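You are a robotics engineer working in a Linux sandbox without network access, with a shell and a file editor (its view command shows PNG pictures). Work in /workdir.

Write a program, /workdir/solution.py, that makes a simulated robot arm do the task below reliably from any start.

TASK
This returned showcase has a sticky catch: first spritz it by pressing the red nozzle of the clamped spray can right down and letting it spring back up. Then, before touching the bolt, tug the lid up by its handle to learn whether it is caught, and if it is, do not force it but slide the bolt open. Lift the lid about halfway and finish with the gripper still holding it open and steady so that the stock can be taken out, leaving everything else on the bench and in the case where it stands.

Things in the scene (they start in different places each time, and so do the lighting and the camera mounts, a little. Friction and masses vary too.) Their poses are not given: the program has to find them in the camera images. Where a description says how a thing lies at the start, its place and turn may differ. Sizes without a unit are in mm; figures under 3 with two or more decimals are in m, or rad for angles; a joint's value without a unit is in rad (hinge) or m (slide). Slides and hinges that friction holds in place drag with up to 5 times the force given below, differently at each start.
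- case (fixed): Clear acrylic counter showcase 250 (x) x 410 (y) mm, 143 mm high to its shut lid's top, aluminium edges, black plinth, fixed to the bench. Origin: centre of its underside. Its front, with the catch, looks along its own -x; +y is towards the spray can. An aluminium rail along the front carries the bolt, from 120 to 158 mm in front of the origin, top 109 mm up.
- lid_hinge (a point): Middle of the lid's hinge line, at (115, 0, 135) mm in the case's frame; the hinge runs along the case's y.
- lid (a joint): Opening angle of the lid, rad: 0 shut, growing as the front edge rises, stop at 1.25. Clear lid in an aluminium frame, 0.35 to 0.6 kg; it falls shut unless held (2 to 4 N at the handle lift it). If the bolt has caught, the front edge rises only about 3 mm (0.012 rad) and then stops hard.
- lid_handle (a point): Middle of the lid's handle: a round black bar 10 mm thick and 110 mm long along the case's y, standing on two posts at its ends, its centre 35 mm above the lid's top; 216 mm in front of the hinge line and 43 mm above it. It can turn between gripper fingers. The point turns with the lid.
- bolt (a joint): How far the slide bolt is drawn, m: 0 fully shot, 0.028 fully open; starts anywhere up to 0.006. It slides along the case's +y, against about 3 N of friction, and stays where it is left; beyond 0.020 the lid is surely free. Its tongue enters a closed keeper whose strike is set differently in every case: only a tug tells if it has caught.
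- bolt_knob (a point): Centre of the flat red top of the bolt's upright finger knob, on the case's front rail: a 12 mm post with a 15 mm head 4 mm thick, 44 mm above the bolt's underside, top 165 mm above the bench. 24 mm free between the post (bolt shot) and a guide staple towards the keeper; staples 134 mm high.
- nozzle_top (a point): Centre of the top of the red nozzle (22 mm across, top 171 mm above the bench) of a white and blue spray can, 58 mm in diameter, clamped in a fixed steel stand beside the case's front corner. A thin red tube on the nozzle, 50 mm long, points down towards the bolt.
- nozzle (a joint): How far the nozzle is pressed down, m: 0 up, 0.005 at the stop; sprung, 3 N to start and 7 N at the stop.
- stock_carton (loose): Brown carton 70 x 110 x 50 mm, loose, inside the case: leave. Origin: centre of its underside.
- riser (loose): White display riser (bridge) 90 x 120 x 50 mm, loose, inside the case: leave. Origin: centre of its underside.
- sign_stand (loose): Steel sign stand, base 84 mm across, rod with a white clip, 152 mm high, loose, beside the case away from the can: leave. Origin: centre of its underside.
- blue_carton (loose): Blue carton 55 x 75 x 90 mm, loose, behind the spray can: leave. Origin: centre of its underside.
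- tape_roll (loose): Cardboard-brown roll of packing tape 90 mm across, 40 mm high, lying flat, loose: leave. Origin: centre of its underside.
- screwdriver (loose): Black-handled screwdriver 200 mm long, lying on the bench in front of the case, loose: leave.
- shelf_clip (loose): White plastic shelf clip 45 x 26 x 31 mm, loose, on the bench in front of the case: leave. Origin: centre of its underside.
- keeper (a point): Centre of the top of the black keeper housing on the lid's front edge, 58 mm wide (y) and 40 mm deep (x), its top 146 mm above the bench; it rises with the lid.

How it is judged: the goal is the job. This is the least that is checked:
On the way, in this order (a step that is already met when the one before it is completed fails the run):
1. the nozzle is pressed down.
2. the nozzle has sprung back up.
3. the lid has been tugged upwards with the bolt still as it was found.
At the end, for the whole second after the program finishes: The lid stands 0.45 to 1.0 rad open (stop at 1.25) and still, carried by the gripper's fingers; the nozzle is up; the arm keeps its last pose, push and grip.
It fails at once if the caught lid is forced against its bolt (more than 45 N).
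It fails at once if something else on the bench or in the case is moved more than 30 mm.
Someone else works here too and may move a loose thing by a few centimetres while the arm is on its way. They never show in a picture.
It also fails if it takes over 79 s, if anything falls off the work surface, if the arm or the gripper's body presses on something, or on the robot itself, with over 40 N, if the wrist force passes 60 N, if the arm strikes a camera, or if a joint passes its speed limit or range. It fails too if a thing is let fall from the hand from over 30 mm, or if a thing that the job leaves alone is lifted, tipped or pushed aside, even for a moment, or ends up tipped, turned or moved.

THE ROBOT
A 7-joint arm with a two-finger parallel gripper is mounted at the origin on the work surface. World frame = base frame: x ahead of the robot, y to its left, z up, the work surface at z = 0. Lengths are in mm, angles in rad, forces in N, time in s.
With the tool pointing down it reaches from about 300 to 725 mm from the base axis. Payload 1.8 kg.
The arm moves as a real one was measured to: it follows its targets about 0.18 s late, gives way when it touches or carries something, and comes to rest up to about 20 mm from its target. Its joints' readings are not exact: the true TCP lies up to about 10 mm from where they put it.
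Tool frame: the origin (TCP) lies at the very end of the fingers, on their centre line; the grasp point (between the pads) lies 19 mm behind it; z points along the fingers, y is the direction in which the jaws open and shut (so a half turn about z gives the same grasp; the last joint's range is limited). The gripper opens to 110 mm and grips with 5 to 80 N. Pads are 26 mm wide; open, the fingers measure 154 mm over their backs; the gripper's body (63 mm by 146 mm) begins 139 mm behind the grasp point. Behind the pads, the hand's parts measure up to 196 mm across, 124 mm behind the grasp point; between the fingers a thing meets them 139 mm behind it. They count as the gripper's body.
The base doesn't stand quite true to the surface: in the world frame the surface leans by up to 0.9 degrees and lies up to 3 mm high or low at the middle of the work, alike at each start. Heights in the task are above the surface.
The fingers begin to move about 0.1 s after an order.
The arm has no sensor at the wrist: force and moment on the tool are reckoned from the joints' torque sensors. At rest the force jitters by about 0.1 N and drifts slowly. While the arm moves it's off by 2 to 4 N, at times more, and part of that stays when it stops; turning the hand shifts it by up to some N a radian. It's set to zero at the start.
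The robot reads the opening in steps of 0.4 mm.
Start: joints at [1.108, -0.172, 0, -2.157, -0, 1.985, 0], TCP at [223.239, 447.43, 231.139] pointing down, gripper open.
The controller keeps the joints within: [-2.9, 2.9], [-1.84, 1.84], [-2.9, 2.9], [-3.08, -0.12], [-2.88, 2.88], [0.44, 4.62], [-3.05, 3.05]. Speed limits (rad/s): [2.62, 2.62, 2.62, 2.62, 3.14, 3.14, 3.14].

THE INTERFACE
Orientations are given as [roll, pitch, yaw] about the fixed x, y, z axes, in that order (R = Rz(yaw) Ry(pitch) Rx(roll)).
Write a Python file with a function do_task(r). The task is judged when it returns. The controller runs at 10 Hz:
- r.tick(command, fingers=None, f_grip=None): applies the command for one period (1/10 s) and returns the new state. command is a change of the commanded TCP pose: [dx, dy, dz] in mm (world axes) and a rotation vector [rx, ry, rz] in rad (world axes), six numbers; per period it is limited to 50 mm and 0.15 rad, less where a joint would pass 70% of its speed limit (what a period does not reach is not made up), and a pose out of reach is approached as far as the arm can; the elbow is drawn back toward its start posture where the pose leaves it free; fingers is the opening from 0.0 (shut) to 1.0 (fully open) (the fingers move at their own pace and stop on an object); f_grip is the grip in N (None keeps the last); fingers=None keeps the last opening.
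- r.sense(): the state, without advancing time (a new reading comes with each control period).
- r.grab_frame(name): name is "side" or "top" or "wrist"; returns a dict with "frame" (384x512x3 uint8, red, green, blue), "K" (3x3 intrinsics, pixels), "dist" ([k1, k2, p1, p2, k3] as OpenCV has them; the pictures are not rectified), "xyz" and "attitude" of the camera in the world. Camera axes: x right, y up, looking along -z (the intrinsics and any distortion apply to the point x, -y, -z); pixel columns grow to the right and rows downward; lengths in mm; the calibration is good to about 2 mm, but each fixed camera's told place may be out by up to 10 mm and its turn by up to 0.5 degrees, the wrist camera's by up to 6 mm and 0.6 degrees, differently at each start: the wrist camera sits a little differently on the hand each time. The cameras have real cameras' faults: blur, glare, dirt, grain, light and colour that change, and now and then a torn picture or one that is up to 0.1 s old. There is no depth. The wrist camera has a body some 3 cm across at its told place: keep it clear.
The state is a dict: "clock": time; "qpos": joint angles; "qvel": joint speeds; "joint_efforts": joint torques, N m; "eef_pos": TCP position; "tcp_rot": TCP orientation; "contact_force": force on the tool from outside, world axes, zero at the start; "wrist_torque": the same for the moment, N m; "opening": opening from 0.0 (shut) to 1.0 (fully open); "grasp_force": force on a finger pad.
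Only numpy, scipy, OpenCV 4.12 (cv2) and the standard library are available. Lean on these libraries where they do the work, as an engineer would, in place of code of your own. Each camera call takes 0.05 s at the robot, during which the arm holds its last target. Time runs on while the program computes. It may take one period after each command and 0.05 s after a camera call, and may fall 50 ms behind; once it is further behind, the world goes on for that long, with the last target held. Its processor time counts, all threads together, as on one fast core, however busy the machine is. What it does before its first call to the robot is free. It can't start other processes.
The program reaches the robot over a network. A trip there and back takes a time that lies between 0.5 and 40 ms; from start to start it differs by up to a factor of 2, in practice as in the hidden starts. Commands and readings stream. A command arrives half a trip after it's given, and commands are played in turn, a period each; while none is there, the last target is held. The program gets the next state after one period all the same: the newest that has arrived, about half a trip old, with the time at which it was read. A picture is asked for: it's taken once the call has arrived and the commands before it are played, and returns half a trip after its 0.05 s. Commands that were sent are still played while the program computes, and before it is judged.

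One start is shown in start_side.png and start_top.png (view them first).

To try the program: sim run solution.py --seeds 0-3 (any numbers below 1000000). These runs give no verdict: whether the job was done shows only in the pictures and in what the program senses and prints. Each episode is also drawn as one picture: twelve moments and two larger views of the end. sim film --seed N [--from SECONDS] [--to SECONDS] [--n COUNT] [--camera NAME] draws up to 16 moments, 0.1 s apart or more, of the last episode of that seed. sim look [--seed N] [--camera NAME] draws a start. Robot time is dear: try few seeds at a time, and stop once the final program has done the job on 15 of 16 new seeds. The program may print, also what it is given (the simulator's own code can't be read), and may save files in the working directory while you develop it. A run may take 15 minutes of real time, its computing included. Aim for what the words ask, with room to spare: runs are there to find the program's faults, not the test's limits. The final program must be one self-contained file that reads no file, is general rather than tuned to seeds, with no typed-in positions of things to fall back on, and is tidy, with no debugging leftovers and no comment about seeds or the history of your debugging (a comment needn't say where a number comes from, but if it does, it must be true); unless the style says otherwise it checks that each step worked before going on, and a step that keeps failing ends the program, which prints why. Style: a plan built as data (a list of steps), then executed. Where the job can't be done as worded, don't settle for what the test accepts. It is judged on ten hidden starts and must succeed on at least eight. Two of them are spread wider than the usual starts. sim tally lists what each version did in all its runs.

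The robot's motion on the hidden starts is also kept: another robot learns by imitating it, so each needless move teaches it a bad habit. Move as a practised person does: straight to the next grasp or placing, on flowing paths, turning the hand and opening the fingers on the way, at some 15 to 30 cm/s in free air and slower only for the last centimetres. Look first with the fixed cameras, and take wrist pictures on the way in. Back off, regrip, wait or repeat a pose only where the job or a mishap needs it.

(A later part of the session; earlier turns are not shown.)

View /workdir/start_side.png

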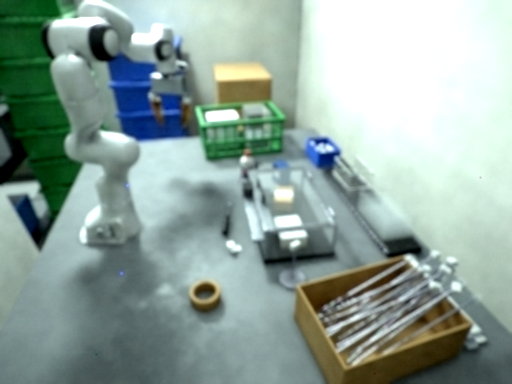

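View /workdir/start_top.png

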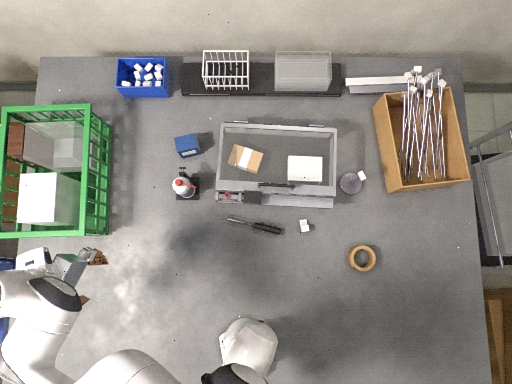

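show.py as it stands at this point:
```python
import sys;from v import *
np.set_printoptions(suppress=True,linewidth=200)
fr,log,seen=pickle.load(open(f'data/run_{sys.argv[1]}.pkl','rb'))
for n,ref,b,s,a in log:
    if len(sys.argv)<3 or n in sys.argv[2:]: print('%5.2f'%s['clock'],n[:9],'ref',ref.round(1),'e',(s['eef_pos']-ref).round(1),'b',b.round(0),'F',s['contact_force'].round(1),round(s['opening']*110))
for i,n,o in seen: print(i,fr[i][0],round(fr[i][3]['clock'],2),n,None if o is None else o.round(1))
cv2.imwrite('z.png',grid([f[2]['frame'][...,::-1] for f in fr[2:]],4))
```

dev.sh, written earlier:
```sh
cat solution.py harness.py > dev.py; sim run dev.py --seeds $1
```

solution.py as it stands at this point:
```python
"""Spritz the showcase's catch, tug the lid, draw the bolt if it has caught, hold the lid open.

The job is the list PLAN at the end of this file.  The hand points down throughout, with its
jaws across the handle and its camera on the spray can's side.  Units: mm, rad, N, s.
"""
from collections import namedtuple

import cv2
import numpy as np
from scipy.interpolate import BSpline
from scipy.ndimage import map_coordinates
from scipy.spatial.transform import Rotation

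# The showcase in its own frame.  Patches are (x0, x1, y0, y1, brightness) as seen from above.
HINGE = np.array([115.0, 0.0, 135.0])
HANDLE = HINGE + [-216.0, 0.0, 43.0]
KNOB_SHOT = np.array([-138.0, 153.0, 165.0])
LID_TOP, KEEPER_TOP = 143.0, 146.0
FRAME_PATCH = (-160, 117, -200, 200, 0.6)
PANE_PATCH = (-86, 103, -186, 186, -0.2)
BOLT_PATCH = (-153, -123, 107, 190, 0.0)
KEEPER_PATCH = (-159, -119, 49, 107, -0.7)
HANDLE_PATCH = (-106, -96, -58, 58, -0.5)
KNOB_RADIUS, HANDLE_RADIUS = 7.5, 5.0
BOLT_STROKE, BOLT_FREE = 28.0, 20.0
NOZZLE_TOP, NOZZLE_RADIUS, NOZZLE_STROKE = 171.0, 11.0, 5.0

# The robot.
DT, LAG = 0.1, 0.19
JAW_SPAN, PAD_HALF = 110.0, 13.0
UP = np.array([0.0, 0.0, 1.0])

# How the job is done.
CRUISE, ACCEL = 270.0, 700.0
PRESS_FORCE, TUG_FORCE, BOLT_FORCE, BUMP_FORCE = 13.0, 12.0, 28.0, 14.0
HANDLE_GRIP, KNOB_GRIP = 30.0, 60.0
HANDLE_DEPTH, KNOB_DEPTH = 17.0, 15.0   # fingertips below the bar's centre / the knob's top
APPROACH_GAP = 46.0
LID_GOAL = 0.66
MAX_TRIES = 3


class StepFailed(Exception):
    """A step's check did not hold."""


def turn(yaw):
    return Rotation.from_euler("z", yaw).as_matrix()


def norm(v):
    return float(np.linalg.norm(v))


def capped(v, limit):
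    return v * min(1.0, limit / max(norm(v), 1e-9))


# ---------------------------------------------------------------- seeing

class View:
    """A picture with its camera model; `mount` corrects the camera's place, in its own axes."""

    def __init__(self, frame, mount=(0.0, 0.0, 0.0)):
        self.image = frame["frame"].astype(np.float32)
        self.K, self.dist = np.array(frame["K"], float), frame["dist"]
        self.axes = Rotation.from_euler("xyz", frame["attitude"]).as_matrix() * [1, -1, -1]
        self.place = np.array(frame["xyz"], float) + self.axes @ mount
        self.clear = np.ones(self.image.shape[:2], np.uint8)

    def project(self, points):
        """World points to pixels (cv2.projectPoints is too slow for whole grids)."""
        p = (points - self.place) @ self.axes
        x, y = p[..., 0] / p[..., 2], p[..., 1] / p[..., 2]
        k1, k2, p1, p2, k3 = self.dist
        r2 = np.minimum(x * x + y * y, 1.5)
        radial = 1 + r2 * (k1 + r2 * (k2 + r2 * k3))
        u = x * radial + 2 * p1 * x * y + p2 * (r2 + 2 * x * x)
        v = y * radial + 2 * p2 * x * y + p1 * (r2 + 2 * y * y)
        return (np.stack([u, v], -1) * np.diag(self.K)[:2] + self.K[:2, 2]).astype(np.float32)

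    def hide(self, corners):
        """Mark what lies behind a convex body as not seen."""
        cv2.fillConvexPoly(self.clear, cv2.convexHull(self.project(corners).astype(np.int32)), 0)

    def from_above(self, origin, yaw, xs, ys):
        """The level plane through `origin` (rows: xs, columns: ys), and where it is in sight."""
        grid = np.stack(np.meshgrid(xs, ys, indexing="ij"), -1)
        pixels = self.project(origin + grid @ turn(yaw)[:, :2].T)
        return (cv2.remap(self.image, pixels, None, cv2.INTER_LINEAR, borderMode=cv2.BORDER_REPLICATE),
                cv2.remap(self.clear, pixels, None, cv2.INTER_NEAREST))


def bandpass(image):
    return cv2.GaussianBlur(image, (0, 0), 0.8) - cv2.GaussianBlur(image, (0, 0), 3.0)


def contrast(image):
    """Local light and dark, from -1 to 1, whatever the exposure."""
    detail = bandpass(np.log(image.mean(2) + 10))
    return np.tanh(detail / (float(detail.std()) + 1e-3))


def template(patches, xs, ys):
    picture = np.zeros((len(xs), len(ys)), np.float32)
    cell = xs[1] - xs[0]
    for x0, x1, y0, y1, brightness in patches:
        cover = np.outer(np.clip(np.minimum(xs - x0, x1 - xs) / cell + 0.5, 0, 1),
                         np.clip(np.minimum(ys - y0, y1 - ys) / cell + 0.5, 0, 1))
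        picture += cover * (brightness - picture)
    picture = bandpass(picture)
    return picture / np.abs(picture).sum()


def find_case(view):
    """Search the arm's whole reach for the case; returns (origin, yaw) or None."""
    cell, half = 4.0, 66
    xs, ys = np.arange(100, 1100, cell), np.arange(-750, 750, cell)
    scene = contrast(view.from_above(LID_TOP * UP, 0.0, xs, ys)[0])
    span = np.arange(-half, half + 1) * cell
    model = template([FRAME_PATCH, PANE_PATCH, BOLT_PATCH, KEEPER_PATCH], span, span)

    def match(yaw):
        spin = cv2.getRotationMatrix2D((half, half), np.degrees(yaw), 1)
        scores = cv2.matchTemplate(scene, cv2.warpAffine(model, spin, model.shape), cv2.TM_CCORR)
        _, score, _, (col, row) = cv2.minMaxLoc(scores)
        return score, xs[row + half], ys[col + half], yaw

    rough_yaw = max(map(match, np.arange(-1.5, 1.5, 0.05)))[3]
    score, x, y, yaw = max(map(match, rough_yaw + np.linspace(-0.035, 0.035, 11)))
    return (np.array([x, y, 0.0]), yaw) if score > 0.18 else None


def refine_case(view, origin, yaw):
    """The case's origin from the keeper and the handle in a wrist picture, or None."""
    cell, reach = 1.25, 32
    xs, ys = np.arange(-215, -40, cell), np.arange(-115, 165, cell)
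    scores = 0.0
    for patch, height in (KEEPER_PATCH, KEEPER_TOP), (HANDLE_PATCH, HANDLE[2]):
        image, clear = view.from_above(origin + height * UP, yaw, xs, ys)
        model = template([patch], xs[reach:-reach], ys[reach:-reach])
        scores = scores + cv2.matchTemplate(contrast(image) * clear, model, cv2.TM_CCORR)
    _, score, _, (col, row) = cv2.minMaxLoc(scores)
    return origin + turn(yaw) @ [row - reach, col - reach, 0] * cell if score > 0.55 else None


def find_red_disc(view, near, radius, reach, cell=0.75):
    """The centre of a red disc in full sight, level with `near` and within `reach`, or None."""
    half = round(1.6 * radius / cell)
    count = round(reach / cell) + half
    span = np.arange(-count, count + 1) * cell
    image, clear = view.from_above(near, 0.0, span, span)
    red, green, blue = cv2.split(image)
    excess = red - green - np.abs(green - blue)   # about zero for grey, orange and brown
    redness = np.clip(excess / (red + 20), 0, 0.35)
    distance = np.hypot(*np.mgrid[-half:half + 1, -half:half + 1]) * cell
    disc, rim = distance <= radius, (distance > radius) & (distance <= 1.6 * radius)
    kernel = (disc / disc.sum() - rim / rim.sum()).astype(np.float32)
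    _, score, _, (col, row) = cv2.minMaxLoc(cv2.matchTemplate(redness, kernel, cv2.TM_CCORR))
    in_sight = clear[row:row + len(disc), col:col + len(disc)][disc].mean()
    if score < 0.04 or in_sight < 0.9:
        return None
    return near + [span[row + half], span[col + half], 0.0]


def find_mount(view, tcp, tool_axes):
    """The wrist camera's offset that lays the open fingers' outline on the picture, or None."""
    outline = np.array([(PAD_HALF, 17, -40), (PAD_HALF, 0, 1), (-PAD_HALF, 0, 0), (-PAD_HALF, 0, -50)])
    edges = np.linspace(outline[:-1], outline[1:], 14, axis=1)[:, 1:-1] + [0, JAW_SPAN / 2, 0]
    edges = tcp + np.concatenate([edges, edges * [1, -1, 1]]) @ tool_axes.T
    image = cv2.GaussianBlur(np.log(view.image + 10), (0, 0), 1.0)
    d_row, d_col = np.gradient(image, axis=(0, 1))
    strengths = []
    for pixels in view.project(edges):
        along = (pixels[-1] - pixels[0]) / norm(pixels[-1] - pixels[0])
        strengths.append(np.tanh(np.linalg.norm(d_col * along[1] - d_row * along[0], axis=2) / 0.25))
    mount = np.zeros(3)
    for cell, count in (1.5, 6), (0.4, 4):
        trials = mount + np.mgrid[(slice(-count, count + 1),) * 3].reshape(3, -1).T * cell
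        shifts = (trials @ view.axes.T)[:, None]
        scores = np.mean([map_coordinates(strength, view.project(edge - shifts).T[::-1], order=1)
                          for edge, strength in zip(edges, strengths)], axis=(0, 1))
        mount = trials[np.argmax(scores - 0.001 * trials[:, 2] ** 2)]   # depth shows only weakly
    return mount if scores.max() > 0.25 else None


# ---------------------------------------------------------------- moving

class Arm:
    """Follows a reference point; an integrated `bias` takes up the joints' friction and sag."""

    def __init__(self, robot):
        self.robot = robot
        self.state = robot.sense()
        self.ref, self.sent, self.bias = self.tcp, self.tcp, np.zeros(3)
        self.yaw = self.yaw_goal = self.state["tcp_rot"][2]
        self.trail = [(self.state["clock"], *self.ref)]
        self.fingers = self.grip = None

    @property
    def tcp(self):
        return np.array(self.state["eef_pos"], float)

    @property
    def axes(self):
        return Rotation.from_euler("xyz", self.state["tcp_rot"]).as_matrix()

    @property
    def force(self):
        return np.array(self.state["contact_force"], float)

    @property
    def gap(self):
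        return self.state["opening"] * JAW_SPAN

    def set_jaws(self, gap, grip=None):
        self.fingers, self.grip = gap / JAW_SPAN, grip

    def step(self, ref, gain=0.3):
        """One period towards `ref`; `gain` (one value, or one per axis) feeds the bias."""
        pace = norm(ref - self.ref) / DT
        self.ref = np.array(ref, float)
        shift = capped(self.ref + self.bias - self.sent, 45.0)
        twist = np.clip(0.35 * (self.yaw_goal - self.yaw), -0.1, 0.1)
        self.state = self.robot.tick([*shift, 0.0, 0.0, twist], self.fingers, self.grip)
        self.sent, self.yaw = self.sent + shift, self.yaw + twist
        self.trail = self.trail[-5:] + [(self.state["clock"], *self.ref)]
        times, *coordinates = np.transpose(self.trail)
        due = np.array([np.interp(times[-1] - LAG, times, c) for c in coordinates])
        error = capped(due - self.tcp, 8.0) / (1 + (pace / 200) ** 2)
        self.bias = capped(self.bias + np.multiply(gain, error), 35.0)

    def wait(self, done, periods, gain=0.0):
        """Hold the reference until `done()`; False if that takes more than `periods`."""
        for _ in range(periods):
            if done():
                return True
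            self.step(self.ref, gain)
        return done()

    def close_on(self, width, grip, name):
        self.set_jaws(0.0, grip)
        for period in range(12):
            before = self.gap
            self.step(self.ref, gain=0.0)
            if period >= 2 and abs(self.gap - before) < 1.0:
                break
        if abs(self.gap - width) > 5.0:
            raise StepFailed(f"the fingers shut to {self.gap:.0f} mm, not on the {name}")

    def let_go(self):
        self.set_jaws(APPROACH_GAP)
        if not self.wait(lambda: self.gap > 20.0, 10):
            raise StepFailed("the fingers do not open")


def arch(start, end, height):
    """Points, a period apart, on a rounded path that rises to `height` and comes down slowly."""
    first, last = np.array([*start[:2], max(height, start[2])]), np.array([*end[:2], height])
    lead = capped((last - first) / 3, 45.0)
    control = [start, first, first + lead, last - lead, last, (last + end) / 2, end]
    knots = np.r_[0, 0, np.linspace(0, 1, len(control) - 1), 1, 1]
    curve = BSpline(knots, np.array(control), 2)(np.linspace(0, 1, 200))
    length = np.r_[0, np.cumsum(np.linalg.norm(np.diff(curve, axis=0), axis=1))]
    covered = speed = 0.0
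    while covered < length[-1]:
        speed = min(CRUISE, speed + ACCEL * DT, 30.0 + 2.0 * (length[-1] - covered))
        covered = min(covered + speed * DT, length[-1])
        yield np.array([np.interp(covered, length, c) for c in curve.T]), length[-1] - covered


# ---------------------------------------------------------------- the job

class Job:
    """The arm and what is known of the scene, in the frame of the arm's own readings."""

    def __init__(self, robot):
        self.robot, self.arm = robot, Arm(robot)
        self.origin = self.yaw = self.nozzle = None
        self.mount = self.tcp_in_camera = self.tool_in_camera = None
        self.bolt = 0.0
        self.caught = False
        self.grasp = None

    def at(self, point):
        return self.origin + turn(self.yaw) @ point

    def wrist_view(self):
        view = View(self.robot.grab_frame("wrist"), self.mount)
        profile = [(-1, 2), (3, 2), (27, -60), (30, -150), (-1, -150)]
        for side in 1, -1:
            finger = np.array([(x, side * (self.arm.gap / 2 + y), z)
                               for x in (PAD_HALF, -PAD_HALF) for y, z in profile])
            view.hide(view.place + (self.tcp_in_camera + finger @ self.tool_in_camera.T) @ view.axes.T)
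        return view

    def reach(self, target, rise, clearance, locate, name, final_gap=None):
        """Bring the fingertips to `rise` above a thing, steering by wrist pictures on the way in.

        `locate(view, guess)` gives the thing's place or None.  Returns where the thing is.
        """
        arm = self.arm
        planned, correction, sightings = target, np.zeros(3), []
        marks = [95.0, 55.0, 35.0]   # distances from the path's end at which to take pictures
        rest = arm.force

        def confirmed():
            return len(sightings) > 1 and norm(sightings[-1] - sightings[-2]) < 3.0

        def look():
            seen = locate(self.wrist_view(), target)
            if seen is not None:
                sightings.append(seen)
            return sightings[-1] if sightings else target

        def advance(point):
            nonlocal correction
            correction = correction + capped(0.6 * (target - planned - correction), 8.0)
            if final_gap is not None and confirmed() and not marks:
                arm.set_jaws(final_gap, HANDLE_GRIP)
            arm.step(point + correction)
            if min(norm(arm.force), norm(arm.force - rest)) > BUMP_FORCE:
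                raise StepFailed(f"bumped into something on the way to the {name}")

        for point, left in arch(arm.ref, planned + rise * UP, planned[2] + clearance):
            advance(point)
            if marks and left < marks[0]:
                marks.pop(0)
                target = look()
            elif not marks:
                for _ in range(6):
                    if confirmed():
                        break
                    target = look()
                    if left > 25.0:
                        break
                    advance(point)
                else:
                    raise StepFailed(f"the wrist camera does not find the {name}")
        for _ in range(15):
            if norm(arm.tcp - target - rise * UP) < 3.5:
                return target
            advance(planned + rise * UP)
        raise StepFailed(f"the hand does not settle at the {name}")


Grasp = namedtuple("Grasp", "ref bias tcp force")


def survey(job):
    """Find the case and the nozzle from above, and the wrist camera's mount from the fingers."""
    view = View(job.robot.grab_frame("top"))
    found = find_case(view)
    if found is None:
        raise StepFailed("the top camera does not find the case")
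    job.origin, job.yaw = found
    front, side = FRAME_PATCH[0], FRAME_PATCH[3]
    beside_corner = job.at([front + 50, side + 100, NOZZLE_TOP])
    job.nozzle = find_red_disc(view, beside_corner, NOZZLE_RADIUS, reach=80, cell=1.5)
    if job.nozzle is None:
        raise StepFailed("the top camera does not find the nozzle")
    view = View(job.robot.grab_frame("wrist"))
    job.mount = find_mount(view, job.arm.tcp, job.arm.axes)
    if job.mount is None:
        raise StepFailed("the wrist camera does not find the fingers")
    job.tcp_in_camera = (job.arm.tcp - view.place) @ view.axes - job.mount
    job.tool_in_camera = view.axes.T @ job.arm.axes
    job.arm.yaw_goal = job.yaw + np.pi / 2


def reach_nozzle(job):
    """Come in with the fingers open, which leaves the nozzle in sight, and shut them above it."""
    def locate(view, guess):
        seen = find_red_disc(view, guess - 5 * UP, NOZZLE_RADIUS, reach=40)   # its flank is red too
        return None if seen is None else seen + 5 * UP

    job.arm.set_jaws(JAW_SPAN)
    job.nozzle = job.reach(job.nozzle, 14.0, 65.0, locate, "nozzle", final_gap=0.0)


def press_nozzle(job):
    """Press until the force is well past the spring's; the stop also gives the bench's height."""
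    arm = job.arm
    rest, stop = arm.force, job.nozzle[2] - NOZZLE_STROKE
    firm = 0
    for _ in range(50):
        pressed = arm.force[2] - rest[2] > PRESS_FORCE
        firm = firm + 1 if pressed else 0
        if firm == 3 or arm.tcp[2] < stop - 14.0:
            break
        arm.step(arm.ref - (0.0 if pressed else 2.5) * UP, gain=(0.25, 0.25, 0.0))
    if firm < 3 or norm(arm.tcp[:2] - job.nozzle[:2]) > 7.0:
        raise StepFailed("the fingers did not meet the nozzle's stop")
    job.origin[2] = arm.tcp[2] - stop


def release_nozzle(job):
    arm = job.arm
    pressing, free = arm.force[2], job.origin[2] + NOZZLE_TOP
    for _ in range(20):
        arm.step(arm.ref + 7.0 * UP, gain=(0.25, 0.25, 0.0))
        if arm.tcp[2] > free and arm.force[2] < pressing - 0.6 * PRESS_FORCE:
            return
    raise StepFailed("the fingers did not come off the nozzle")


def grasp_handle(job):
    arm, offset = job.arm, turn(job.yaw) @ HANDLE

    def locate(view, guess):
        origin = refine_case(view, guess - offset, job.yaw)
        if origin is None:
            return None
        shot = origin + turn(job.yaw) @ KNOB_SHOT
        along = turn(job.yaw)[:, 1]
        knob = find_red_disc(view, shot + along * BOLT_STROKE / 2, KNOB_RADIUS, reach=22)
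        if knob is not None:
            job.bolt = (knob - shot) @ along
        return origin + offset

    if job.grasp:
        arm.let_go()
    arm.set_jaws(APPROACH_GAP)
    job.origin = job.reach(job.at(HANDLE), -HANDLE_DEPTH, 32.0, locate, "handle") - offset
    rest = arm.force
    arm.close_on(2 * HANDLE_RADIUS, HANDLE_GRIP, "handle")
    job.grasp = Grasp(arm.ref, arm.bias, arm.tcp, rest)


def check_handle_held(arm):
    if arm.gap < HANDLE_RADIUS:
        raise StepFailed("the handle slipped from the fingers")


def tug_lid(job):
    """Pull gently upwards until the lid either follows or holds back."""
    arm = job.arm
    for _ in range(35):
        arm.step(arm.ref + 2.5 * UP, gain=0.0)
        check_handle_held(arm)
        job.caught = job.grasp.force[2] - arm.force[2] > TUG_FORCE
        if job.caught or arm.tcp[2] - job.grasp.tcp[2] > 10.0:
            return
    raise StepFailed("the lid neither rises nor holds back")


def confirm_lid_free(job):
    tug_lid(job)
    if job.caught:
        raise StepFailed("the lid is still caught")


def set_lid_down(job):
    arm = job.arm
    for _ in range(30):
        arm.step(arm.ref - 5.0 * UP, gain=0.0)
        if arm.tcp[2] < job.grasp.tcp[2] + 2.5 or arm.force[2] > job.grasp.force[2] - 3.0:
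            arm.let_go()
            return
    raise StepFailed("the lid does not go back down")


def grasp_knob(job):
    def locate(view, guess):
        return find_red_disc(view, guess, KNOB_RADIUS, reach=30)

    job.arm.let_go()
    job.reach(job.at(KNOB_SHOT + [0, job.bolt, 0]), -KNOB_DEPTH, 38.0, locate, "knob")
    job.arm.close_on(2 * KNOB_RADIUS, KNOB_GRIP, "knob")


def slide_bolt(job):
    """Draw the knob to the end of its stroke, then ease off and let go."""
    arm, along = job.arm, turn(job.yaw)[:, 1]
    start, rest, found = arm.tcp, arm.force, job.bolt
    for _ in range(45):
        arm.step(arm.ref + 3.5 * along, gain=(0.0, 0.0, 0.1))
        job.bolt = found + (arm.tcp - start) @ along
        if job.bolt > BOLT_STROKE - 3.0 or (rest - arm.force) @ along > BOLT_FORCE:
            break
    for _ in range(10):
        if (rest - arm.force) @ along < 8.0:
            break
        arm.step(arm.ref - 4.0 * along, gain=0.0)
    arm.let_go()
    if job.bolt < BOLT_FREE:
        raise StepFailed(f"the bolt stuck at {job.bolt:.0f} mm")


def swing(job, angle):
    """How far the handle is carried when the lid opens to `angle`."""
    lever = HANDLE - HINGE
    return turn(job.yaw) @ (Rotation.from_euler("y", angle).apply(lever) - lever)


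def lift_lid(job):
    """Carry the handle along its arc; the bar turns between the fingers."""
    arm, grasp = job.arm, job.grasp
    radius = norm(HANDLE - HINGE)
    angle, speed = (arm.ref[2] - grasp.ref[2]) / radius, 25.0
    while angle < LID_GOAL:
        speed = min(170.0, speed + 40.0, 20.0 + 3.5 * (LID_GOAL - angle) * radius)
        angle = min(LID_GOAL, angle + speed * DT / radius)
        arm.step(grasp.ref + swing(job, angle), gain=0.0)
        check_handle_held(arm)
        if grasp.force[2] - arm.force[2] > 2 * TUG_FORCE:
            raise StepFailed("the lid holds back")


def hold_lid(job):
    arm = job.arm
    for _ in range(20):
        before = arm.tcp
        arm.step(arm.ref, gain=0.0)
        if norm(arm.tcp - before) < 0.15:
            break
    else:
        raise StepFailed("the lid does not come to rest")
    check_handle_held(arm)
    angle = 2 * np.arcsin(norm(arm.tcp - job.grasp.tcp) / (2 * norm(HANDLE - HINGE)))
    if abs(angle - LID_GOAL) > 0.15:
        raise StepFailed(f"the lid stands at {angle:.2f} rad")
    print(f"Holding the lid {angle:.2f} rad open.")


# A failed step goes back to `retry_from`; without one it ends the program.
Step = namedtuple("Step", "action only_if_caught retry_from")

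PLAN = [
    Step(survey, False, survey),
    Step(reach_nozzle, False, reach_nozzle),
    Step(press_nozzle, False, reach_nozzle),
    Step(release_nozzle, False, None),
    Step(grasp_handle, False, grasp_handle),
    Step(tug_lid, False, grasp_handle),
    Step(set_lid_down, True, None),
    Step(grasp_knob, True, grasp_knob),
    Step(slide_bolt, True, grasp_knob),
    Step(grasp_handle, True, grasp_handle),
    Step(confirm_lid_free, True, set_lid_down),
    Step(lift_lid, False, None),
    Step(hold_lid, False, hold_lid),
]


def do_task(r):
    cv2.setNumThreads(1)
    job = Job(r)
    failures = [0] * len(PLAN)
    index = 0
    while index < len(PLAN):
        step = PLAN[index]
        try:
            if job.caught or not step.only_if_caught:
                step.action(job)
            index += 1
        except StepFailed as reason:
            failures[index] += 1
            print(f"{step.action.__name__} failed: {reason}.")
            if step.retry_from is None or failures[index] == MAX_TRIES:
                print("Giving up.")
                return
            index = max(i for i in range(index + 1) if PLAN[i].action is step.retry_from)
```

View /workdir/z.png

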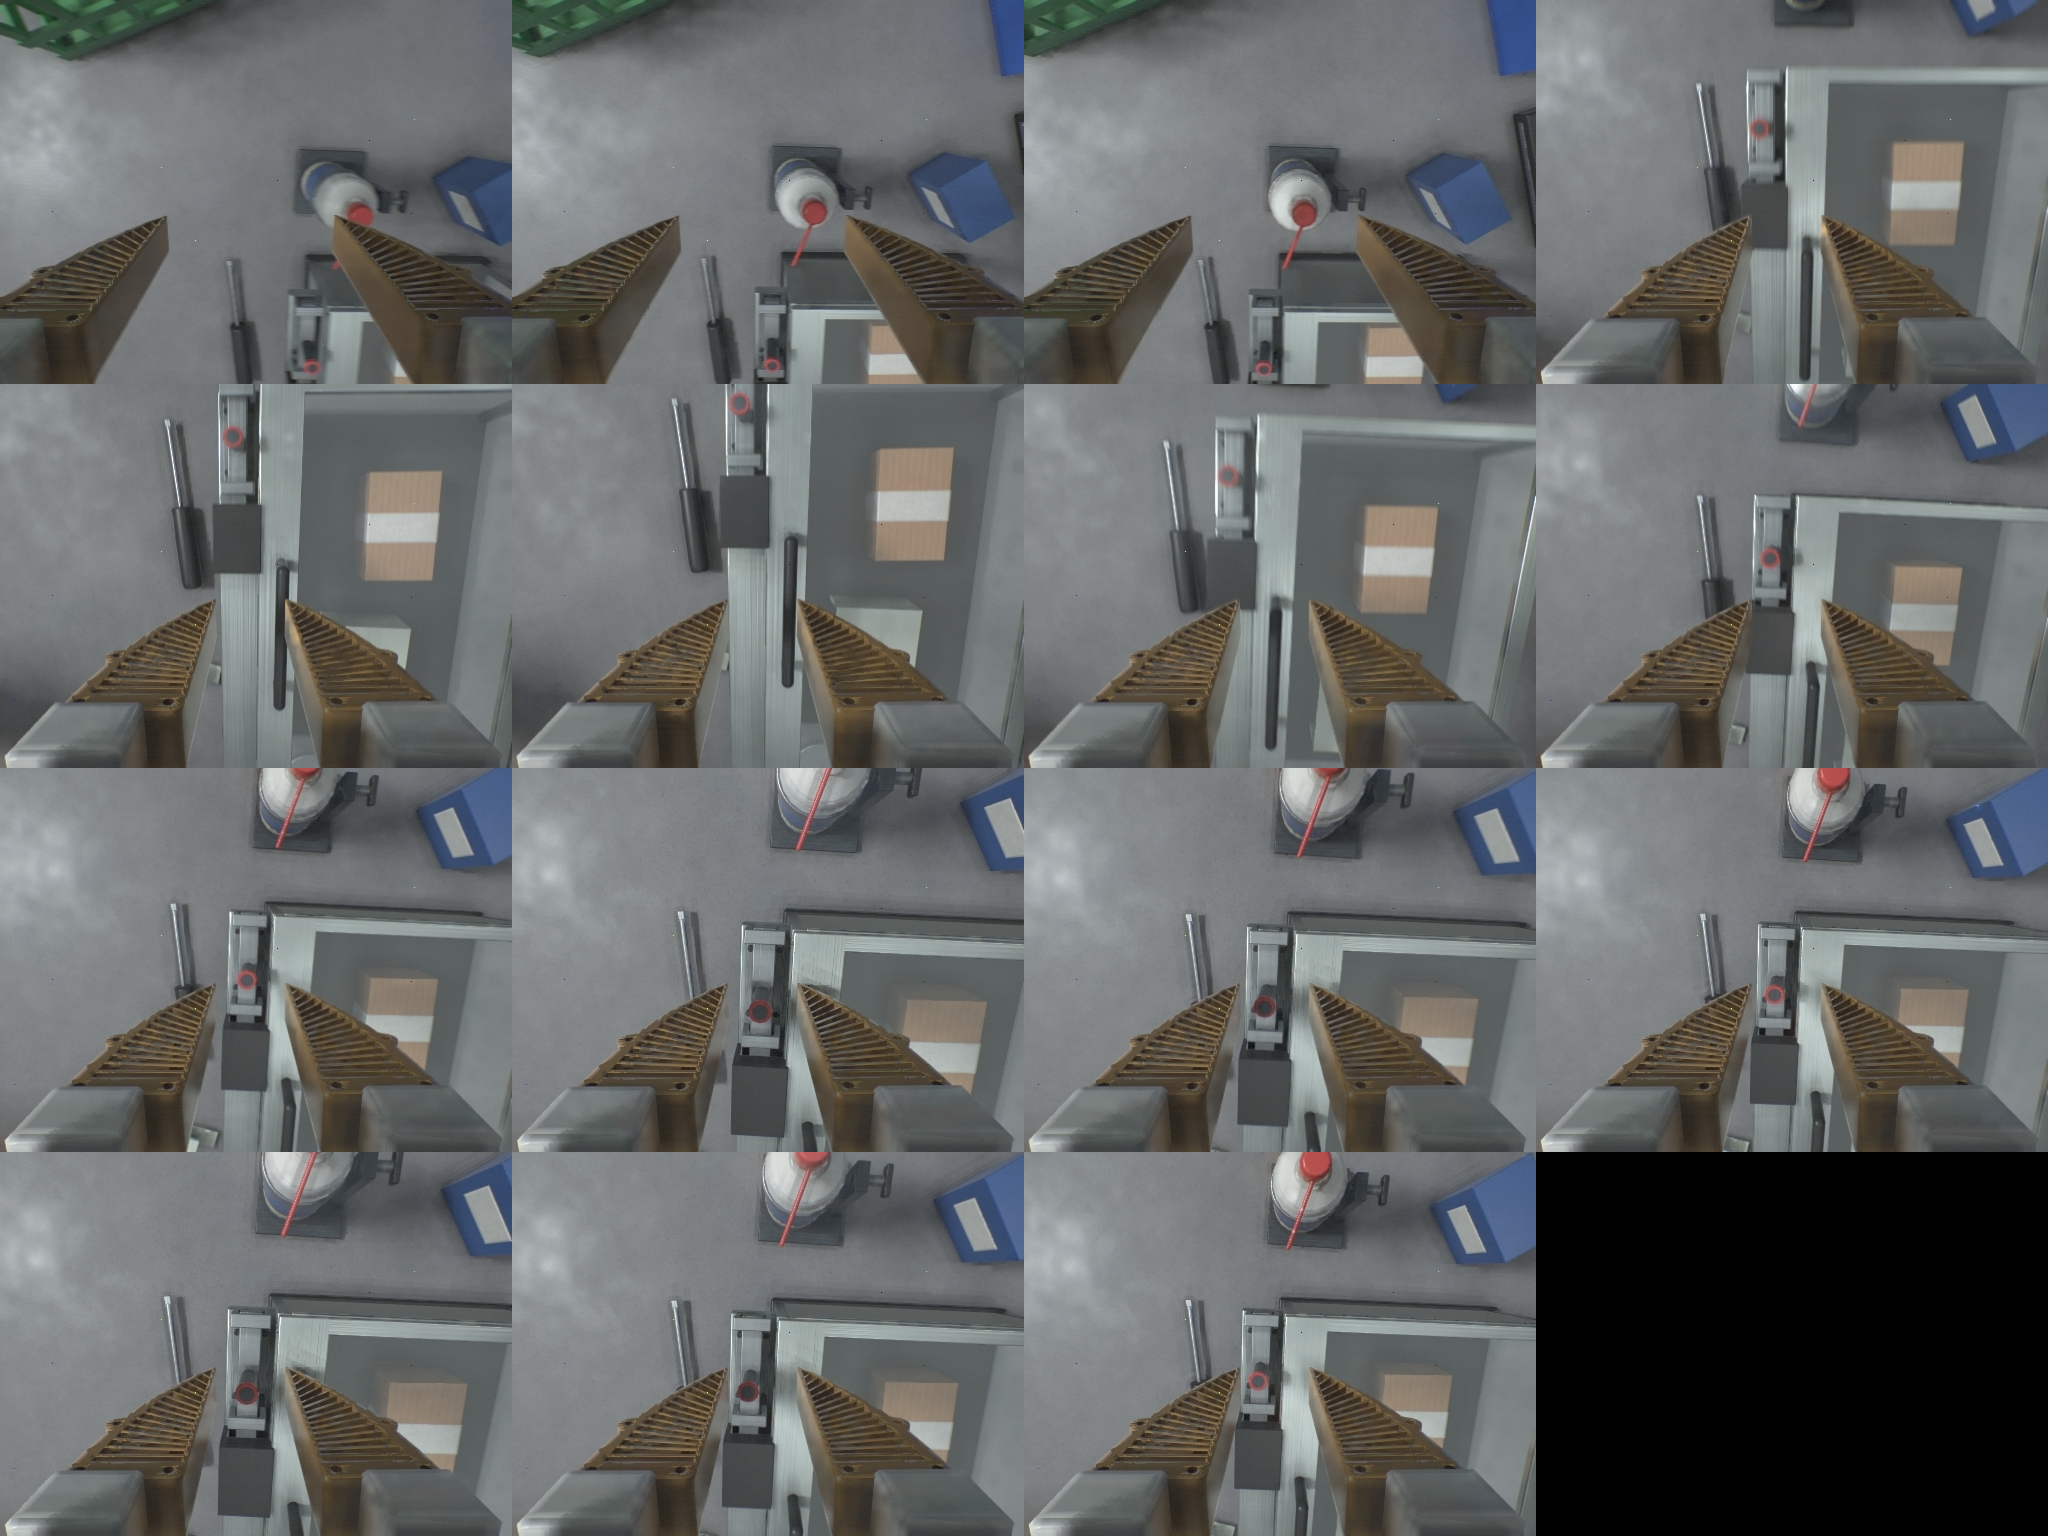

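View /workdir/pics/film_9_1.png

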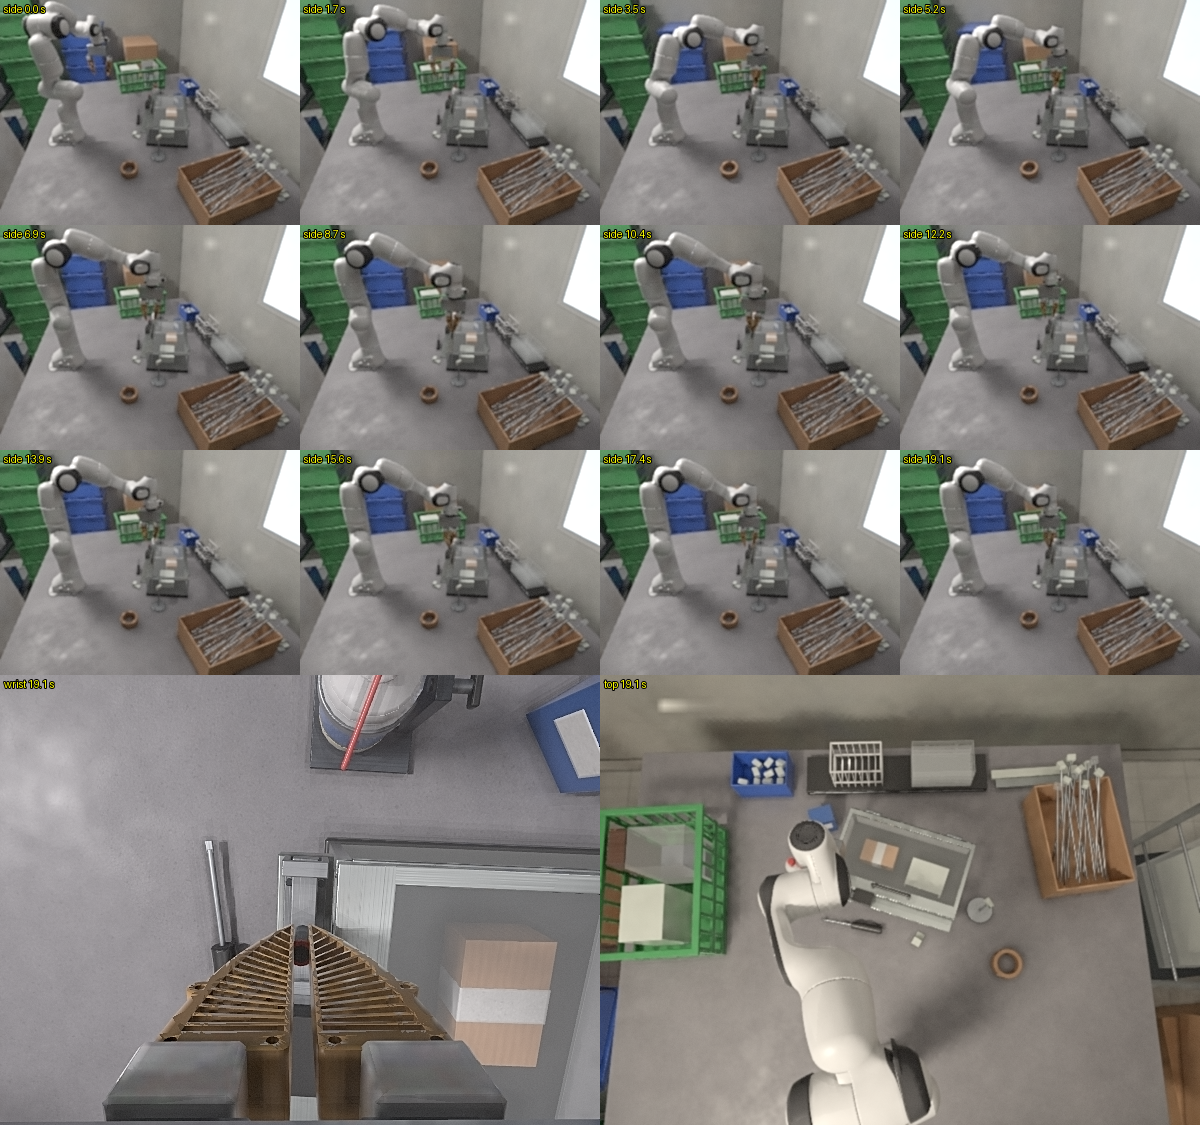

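```bash
cd /workdir; cat > ed.py <<'E'
s=open('solution.py').read()
def rep(a,b):
    global s
    assert s.count(a)==1,a
    s=s.replace(a,b);open('solution.py','w').write(s)
E
python3 - <<'E'
from ed import rep
rep("UP = np","FINGER_FLEX = 0.1   # mm by which the opening reads short, per N of grip\nUP = np")
rep("abs(self.gap - width) > 5.0","abs(self.gap + FINGER_FLEX * grip - width) > 4.5")
rep('''    firm = 0
''','''    firm, touch = 0, arm.tcp[2]
''')
rep('''        pressed = arm.force[2] - rest[2] > PRESS_FORCE
        firm = firm + 1 if pressed else 0
        if firm == 3 or''','''        push = arm.force[2] - rest[2]
        touch = arm.tcp[2] if push < 2.5 else touch
        firm = firm + 1 if push > PRESS_FORCE else 0
        if firm == 2 or''')
rep("(0.0 if pressed else 2.5) * UP, gain=(0.25, 0.25, 0.0))","(0.0 if firm else 3.5) * UP, gain=(0.25, 0.25, 0.0) if push < 2.5 else 0.0)")
rep("firm < 3 or","firm < 2 or")
rep('''    job.origin[2] = arm''','''    if touch - arm.tcp[2] < 0.4 * NOZZLE_STROKE:
        raise StepFailed("the nozzle did not go down")
    job.origin[2] = arm''')
rep("7.0 * UP, gain=(0.25, 0.25, 0.0)","8.0 * UP, gain=0.0")
rep("arm.ref + 2.5 * UP","arm.ref + 3.5 * UP")
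rep("arm.ref - 5.0 * UP","arm.ref - 6.0 * UP")
rep("3.5 * along","4.5 * along")
E
sh dev.sh 0-3; python3 show.py 287376 slide_bolt confirm_lid_free lift_lid hold_lid
```

```text
seed 0: ran (21.17 s, 0.05 s of it while the program computed)
  peaks (forces smoothed over 0.04 s; joint_speed as a share of its limit): {'wrist_N': 15.08, 'joint_speed': 0.24}
  printed:
      0.0 survey tcp [223.3 447.5 230. ] F [0. 0. 0.] gap 110.0 org None bolt 0.0
      0.0 reach_nozzle tcp [223.3 447.5 230. ] F [0. 0. 0.] gap 110.0 org [600. -90.   0.] bolt 0.0
      3.0 press_nozzle tcp [601.7 241.5 186.3] F [-1.   0.8 -0.4] gap 0.4 org [600. -90.   0.] bolt 0.0
      4.2 release_nozzle tcp [602.7 240.7 168.8] F [-5.1 -0.2 14.4] gap 0.4 org [600.  -90.    2.8] bolt 0.0
      4.8 grasp_handle tcp [604.7 241.5 177.2] F [-2.   0.3 -1. ] gap 0.4 org [600.  -90.    2.8] bolt 0.0
      8.3 tug_lid tcp [501.  -69.2 163. ] F [-2.2  0.9 -1.2] gap 6.7 org [599.1 -97.6   2.8] bolt 4.4
      9.2 set_lid_down tcp [501.7 -69.4 166. ] F [ -1.7   0.3 -13.7] gap 6.7 org [599.1 -97.6   2.8] bolt 4.4
     10.0 grasp_knob tcp [502.5 -69.5 162.2] F [-1.8 -1.1  0.6] gap 32.2 org [599.1 -97.6   2.8] bolt 4.4
     12.2 slide_bolt tcp [509.2  96.6 149.4] F [-1.6  0.7  0.2] gap 8.8 org [599.1 -97.6   2.8] bolt 4.4
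     14.2 grasp_handle tcp [516.6 124.  149.4] F [-1.8 -0.9 -0.6] gap 33.6 org [599.1 -97.6   2.8] bolt 25.3
     17.4 confirm_lid_free tcp [501.2 -69.2 163.9] F [-4.2  0.3  1.7] gap 6.7 org [599.1 -97.6   2.8] bolt 29.6
     18.4 lift_lid tcp [503.7 -69.9 176. ] F [-4.2  0.3 -4.8] gap 6.7 org [599.1 -97.6   2.8] bolt 29.6
     19.5 hold_lid tcp [559.1 -85.6 280.2] F [-6.9  2.9  0.1] gap 6.7 org [599.1 -97.6   2.8] bolt 29.6
    Holding the lid 0.62 rad open.
    id 309841 mount [-1.1 -4.1  2.2] yaw -0.2789999999999989
seed 1: ran (20.57 s, 0.05 s of it while the program computed)
  peaks (forces smoothed over 0.04 s; joint_speed as a share of its limit): {'wrist_N': 16.68, 'joint_speed': 0.29}
  printed:
      0.0 survey tcp [223.3 447.5 230. ] F [0. 0. 0.] gap 110.0 org None bolt 0.0
      0.0 reach_nozzle tcp [223.3 447.5 230. ] F [0. 0. 0.] gap 110.0 org [604. -42.   0.] bolt 0.0
      3.0 press_nozzle tcp [619.5 265.  184.8] F [-0.5  0.9  0.2] gap 0.4 org [604. -42.   0.] bolt 0.0
      4.4 release_nozzle tcp [625.7 266.7 168.5] F [-4.7  0.5 15.8] gap 0.4 org [604.  -42.    2.5] bolt 0.0
      5.0 grasp_handle tcp [627.4 267.1 175.3] F [-0.8  0.3  0.1] gap 0.4 org [604.  -42.    2.5] bolt 0.0
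      8.4 tug_lid tcp [525.3 -31.3 162.5] F [-0.7  1.5 -1.6] gap 6.7 org [621.2 -65.1   2.5] bolt 2.4
      9.2 set_lid_down tcp [526.  -31.5 165.5] F [ -0.2   1.  -11.7] gap 6.7 org [621.2 -65.1   2.5] bolt 2.4
     10.0 grasp_knob tcp [526.7 -31.5 162.3] F [-0.2  0.2 -1.1] gap 32.2 org [621.2 -65.1   2.5] bolt 2.4
     12.3 slide_bolt tcp [541.1 131.  149.6] F [-0.1  1.1  0.5] gap 8.8 org [621.2 -65.1   2.5] bolt 2.4
     13.7 grasp_handle tcp [551.6 162.9 150.2] F [ 0.3  0.8 -1.2] gap 33.6 org [621.2 -65.1   2.5] bolt 29.2
     16.9 confirm_lid_free tcp [525.6 -31.3 163.7] F [-3.6  1.   2.4] gap 6.7 org [621.2 -65.1   2.5] bolt 28.0
     17.8 lift_lid tcp [527.6 -32.  173.8] F [-2.5  2.3 -3.8] gap 6.7 org [621.2 -65.1   2.5] bolt 28.0
     18.9 hold_lid tcp [582.6 -50.8 279.8] F [-4.5  1.3  0.3] gap 6.7 org [621.2 -65.1   2.5] bolt 28.0
    Holding the lid 0.63 rad open.
    id 287376 mount [ 4.1 -2.6  2.6] yaw -0.32899999999999896
seed 2: ran (20.88 s, 0.06 s of it while the program computed)
  peaks (forces smoothed over 0.04 s; joint_speed as a share of its limit): {'wrist_N': 14.64, 'joint_speed': 0.29}
  printed:
      0.0 survey tcp [223.3 447.5 230. ] F [0. 0. 0.] gap 110.0 org None bolt 0.0
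      0.0 reach_nozzle tcp [223.3 447.5 230. ] F [0. 0. 0.] gap 110.0 org [ 540. -218.    0.] bolt 0.0
      3.7 press_nozzle tcp [670.5  77.7 185.1] F [-0.1 -1.2  0.5] gap 0.4 org [ 540. -218.    0.] bolt 0.0
      4.8 release_nozzle tcp [671.1  74.4 170.9] F [-1.  -0.9 14.9] gap 0.4 org [ 540.  -218.     4.9] bolt 0.0
      5.3 grasp_handle tcp [671.7  74.5 176.2] F [-2.  -1.   3.2] gap 0.4 org [ 540.  -218.     4.9] bolt 0.0
      8.7 tug_lid tcp [ 457.1 -159.7  165.5] F [-1.8 -0.4 -1.8] gap 6.7 org [ 534.5 -228.1    4.9] bolt 4.2
      9.6 set_lid_down tcp [ 457.6 -160.2  168.5] F [ -0.6  -0.6 -13.6] gap 6.7 org [ 534.5 -228.1    4.9] bolt 4.2
     10.4 grasp_knob tcp [ 459.  -160.8  165.6] F [-0.4 -1.3 -0.5] gap 32.2 org [ 534.5 -228.1    4.9] bolt 4.2
     12.7 slide_bolt tcp [534.7 -12.5 152.7] F [-0.9 -1.   0.6] gap 8.8 org [ 534.5 -228.1    4.9] bolt 4.2
     13.9 grasp_handle tcp [553.7  10.1 153.3] F [ 0.4 -1.4 -0.9] gap 33.6 org [ 534.5 -228.1    4.9] bolt 26.3
     17.1 confirm_lid_free tcp [ 457.6 -159.2  165.6] F [-2.4  0.6  0.5] gap 6.7 org [ 535.3 -227.2    4.9] bolt 27.5
     18.1 lift_lid tcp [ 459.6 -161.   178.2] F [-2.7  0.8 -3.7] gap 6.7 org [ 535.3 -227.2    4.9] bolt 27.5
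     19.2 hold_lid tcp [ 503.2 -199.5  283.1] F [-5.4  4.  -0.4] gap 6.7 org [ 535.3 -227.2    4.9] bolt 27.5
    Holding the lid 0.63 rad open.
    id 302306 mount [-1.1 -4.5  0.4] yaw -0.7139999999999993
seed 3: ran (20.18 s, 0.05 s of it while the program computed)
  peaks (forces smoothed over 0.04 s; joint_speed as a share of its limit): {'wrist_N': 16.29, 'joint_speed': 0.23}
  printed:
      0.0 survey tcp [223.3 447.5 230. ] F [0. 0. 0.] gap 110.0 org None bolt 0.0
      0.0 reach_nozzle tcp [223.3 447.5 230. ] F [0. 0. 0.] gap 110.0 org [ 560. -138.    0.] bolt 0.0
      2.9 press_nozzle tcp [552.4 189.3 183.9] F [-0.1 -1.3 -0.9] gap 0.4 org [ 560. -138.    0.] bolt 0.0
      4.2 release_nozzle tcp [558.8 190.3 168.9] F [-4.7 -2.2 14.8] gap 0.4 org [ 560.  -138.     2.9] bolt 0.0
      4.8 grasp_handle tcp [560.9 192.2 176.3] F [-0.6  0.5 -0.7] gap 0.4 org [ 560.  -138.     2.9] bolt 0.0
      8.2 tug_lid tcp [ 465.5 -111.7  162.6] F [-1.  -0.6 -2.9] gap 6.7 org [ 562.  -143.9    2.9] bolt 5.7
      9.1 set_lid_down tcp [ 466.1 -111.9  165.5] F [  0.5   0.2 -15.5] gap 6.7 org [ 562.  -143.9    2.9] bolt 5.7
      9.9 grasp_knob tcp [ 466.5 -112.1  161.4] F [-0.5 -0.2 -1.5] gap 32.2 org [ 562.  -143.9    2.9] bolt 5.7
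     12.1 slide_bolt tcp [480.2  52.7 149. ] F [-1.7 -1.3 -0.8] gap 8.8 org [ 562.  -143.9    2.9] bolt 5.7
     13.2 grasp_handle tcp [488.9  81.5 149. ] F [-0.4 -1.4 -1.2] gap 33.6 org [ 562.  -143.9    2.9] bolt 25.9
     16.4 confirm_lid_free tcp [ 468.5 -103.1  164.1] F [-3.1  0.6  1.1] gap 6.7 org [ 565.1 -134.4    2.9] bolt 19.9
     17.4 lift_lid tcp [ 471.1 -104.   176.9] F [-3.6  2.  -4.7] gap 6.7 org [ 565.1 -134.4    2.9] bolt 19.9
     18.5 hold_lid tcp [ 525.9 -121.9  280.7] F [-5.5  1.2 -1.7] gap 6.7 org [ 565.1 -134.4    2.9] bolt 19.9
    Holding the lid 0.62 rad open.
    id 314870 mount [ 0.  -0.8  3.8] yaw -0.31399999999999895
seed 0 drawn, picture: /workdir/pics/film_13_0.png
seed 1 drawn, picture: /workdir/pics/film_13_1.png
seed 2 drawn, picture: /workdir/pics/film_13_2.png
seed 3 drawn, picture: /workdir/pics/film_13_3.png
4 run
12.43 slide_bol ref [543.  133.9 152.5] e [-2.  -2.8 -2.9] b [ 5.  2. -1.] F [-0.1  0.7  0.8] 9
12.53 slide_bol ref [544.5 138.1 152.5] e [-3.5 -6.9 -2.9] b [ 5.  2. -1.] F [ 0.2 -1.2  1.1] 9
12.62 slide_bol ref [546.  142.4 152.5] e [ -5.  -11.   -2.9] b [ 5.  2. -1.] F [ 0.5 -2.7  1.1] 9
12.72 slide_bol ref [547.4 146.6 152.5] e [ -6.5 -15.2  -2.9] b [ 5.  2. -0.] F [ 0.4 -3.9  1.4] 9
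12.82 slide_bol ref [548.9 150.9 152.5] e [ -7.9 -19.3  -2.9] b [ 5.  2. -0.] F [ 0.3 -5.1  0.8] 9
12.93 slide_bol ref [550.3 155.2 152.5] e [ -9.2 -23.1  -2.8] b [5. 2. 0.] F [ 0.7 -5.9 -0.3] 9
13.03 slide_bol ref [551.8 159.4 152.5] e [ -9.9 -25.2  -2.9] b [5. 2. 0.] F [ 0.1 -6.9  0.5] 9
13.12 slide_bol ref [553.2 163.7 152.5] e [-10.  -25.8  -2.9] b [5. 2. 0.] F [-0.1 -6.8  0. ] 9
13.22 slide_bol ref [554.7 167.9 152.5] e [ -9.9 -25.7  -2.9] b [5. 2. 0.] F [-0.8 -6.2  0.4] 9
13.32 slide_bol ref [556.1 172.2 152.5] e [ -9.8 -25.2  -3. ] b [5. 2. 1.] F [ 0.1 -5.6  0.5] 9
13.43 slide_bol ref [557.6 176.4 152.5] e [ -9.6 -24.7  -3. ] b [5. 2. 1.] F [-0.4 -6.1  0.9] 9
13.53 slide_bol ref [559.  180.7 152.5] e [ -9.4 -24.3  -3. ] b [5. 2. 1.] F [-0.4 -5.5  1. ] 9
13.62 slide_bol ref [559.  180.7 152.5] e [ -8.7 -22.4  -3.1] b [5. 2. 1.] F [-2.7 -8.7  1.4] 9
13.72 slide_bol ref [559.  180.7 152.5] e [ -7.5 -17.8  -2.3] b [5. 2. 1.] F [ 0.3  0.8 -1.2] 34
16.98 confirm_l ref [525.6 -32.4 167. ] e [-0.   1.1 -3.3] b [12.  2.  3.] F [-3.5  1.   2.4] 7
17.07 confirm_l ref [525.6 -32.4 170.5] e [ 0.   1.1 -6.7] b [12.  2.  3.] F [-3.8  1.   1.4] 7
17.18 confirm_l ref [525.6 -32.4 174. ] e [  0.1   1.1 -10.2] b [12.  2.  3.] F [-4.3  1.2  0.2] 7
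17.27 confirm_l ref [525.6 -32.4 177.5] e [  0.1   1.1 -13.6] b [12.  2.  3.] F [-3.5  1.3 -2.1] 7
17.38 confirm_l ref [525.6 -32.4 181. ] e [  0.1   1.1 -16.8] b [12.  2.  3.] F [-2.8  1.1 -3.5] 7
17.48 confirm_l ref [525.6 -32.4 184.5] e [  0.4   1.  -18.9] b [12.  2.  3.] F [-2.6  1.3 -3.2] 7
17.57 confirm_l ref [525.6 -32.4 188. ] e [  0.8   0.8 -20. ] b [12.  2.  3.] F [-2.7  1.4 -3.8] 7
17.68 confirm_l ref [525.6 -32.4 191.5] e [  1.4   0.6 -20.6] b [12.  2.  3.] F [-2.6  1.4 -4.1] 7
17.77 confirm_l ref [525.6 -32.4 195. ] e [  2.    0.4 -21.2] b [12.  2.  3.] F [-2.5  2.3 -3.8] 7
17.88 lift_lid ref [535.7 -35.8 199.9] e [ -7.4   3.6 -23.2] b [12.  2.  3.] F [-2.2  1.7 -3.7] 7
17.98 lift_lid ref [539.5 -37.1 209.6] e [-10.1   4.5 -28.5] b [12.  2.  3.] F [-3.9  2.2 -4.5] 7
18.07 lift_lid ref [545.4 -39.2 222.7] e [-14.    5.8 -33.9] b [12.  2.  3.] F [-3.8  2.2 -4.1] 7
18.18 lift_lid ref [553.4 -41.9 237.4] e [-18.5   7.3 -37.7] b [12.  2.  3.] F [-2.7  1.3 -4.4] 7
18.27 lift_lid ref [562.5 -45.  251.5] e [-22.1   8.6 -37.6] b [12.  2.  3.] F [-2.4  2.6 -4.1] 7
18.38 lift_lid ref [572.6 -48.4 264.7] e [-24.9   9.6 -35.1] b [12.  2.  3.] F [-3.2  2.4 -3.1] 7
18.48 lift_lid ref [580.9 -51.3 274.3] e [-24.4   9.4 -28.9] b [12.  2.  3.] F [-2.7  1.6 -3.6] 7
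18.57 lift_lid ref [586.5 -53.2 280.2] e [-20.9   8.2 -21. ] b [12.  2.  3.] F [-2.3  2.  -3.3] 7
18.68 lift_lid ref [590.4 -54.5 283.9] e [-16.8   6.8 -14.5] b [12.  2.  3.] F [-2.4  1.5 -0.7] 7
18.77 lift_lid ref [592.9 -55.4 286.3] e [-13.8   5.8 -10.4] b [12.  2.  3.] F [-4.   2.1 -1.2] 7
18.88 lift_lid ref [593.5 -55.6 286.9] e [-10.9   4.8  -7.1] b [12.  2.  3.] F [-4.5  1.3  0.3] 7
18.98 hold_lid ref [593.5 -55.6 286.9] e [-8.8  4.  -4.8] b [12.  2.  3.] F [-4.5  0.7  1.2] 7
19.07 hold_lid ref [593.5 -55.6 286.9] e [-7.8  3.7 -3.7] b [12.  2.  3.] F [-5.   0.4  0.6] 7
19.18 hold_lid ref [593.5 -55.6 286.9] e [-7.5  3.6 -3.4] b [12.  2.  3.] F [-5.3  0.6  0.9] 7
19.27 hold_lid ref [593.5 -55.6 286.9] e [-7.4  3.6 -3.3] b [12.  2.  3.] F [-5.2  0.5  0.6] 7
0 survey 0.0 find_red_disc [604.3 277.5 171. ]
2 reach_nozzle 1.75 find_red_disc None
3 reach_nozzle 2.01 find_red_disc [622.3 263.2 166. ]
4 reach_nozzle 2.16 find_red_disc [622.3 263.2 166. ]
5 grasp_handle 6.21 refine_case [620.9 -62.3   2.5]
5 grasp_handle 6.21 find_red_disc [542.7 127.6 167.5]
6 grasp_handle 6.46 refine_case [621.2 -65.1   2.5]
6 grasp_handle 6.46 find_red_disc [543.1 125.6 167.5]
7 grasp_handle 6.62 refine_case [621.2 -65.1   2.5]
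7 grasp_handle 6.62 find_red_disc [543.8 125.6 167.5]
8 grasp_knob 10.67 find_red_disc [543.1 127.4 167.5]
9 grasp_knob 11.02 find_red_disc [542.3 128.9 167.5]
10 grasp_knob 11.17 find_red_disc [541.6 129.6 167.5]
11 grasp_handle 14.72 refine_case [621.3 -61.1   2.5]
11 grasp_handle 14.72 find_red_disc [552.9 153.5 167.5]
12 grasp_handle 14.97 refine_case [621.6 -63.9   2.5]
12 grasp_handle 14.97 find_red_disc None
13 grasp_handle 15.12 refine_case [621.2 -65.1   2.5]
13 grasp_handle 15.12 find_red_disc None
```

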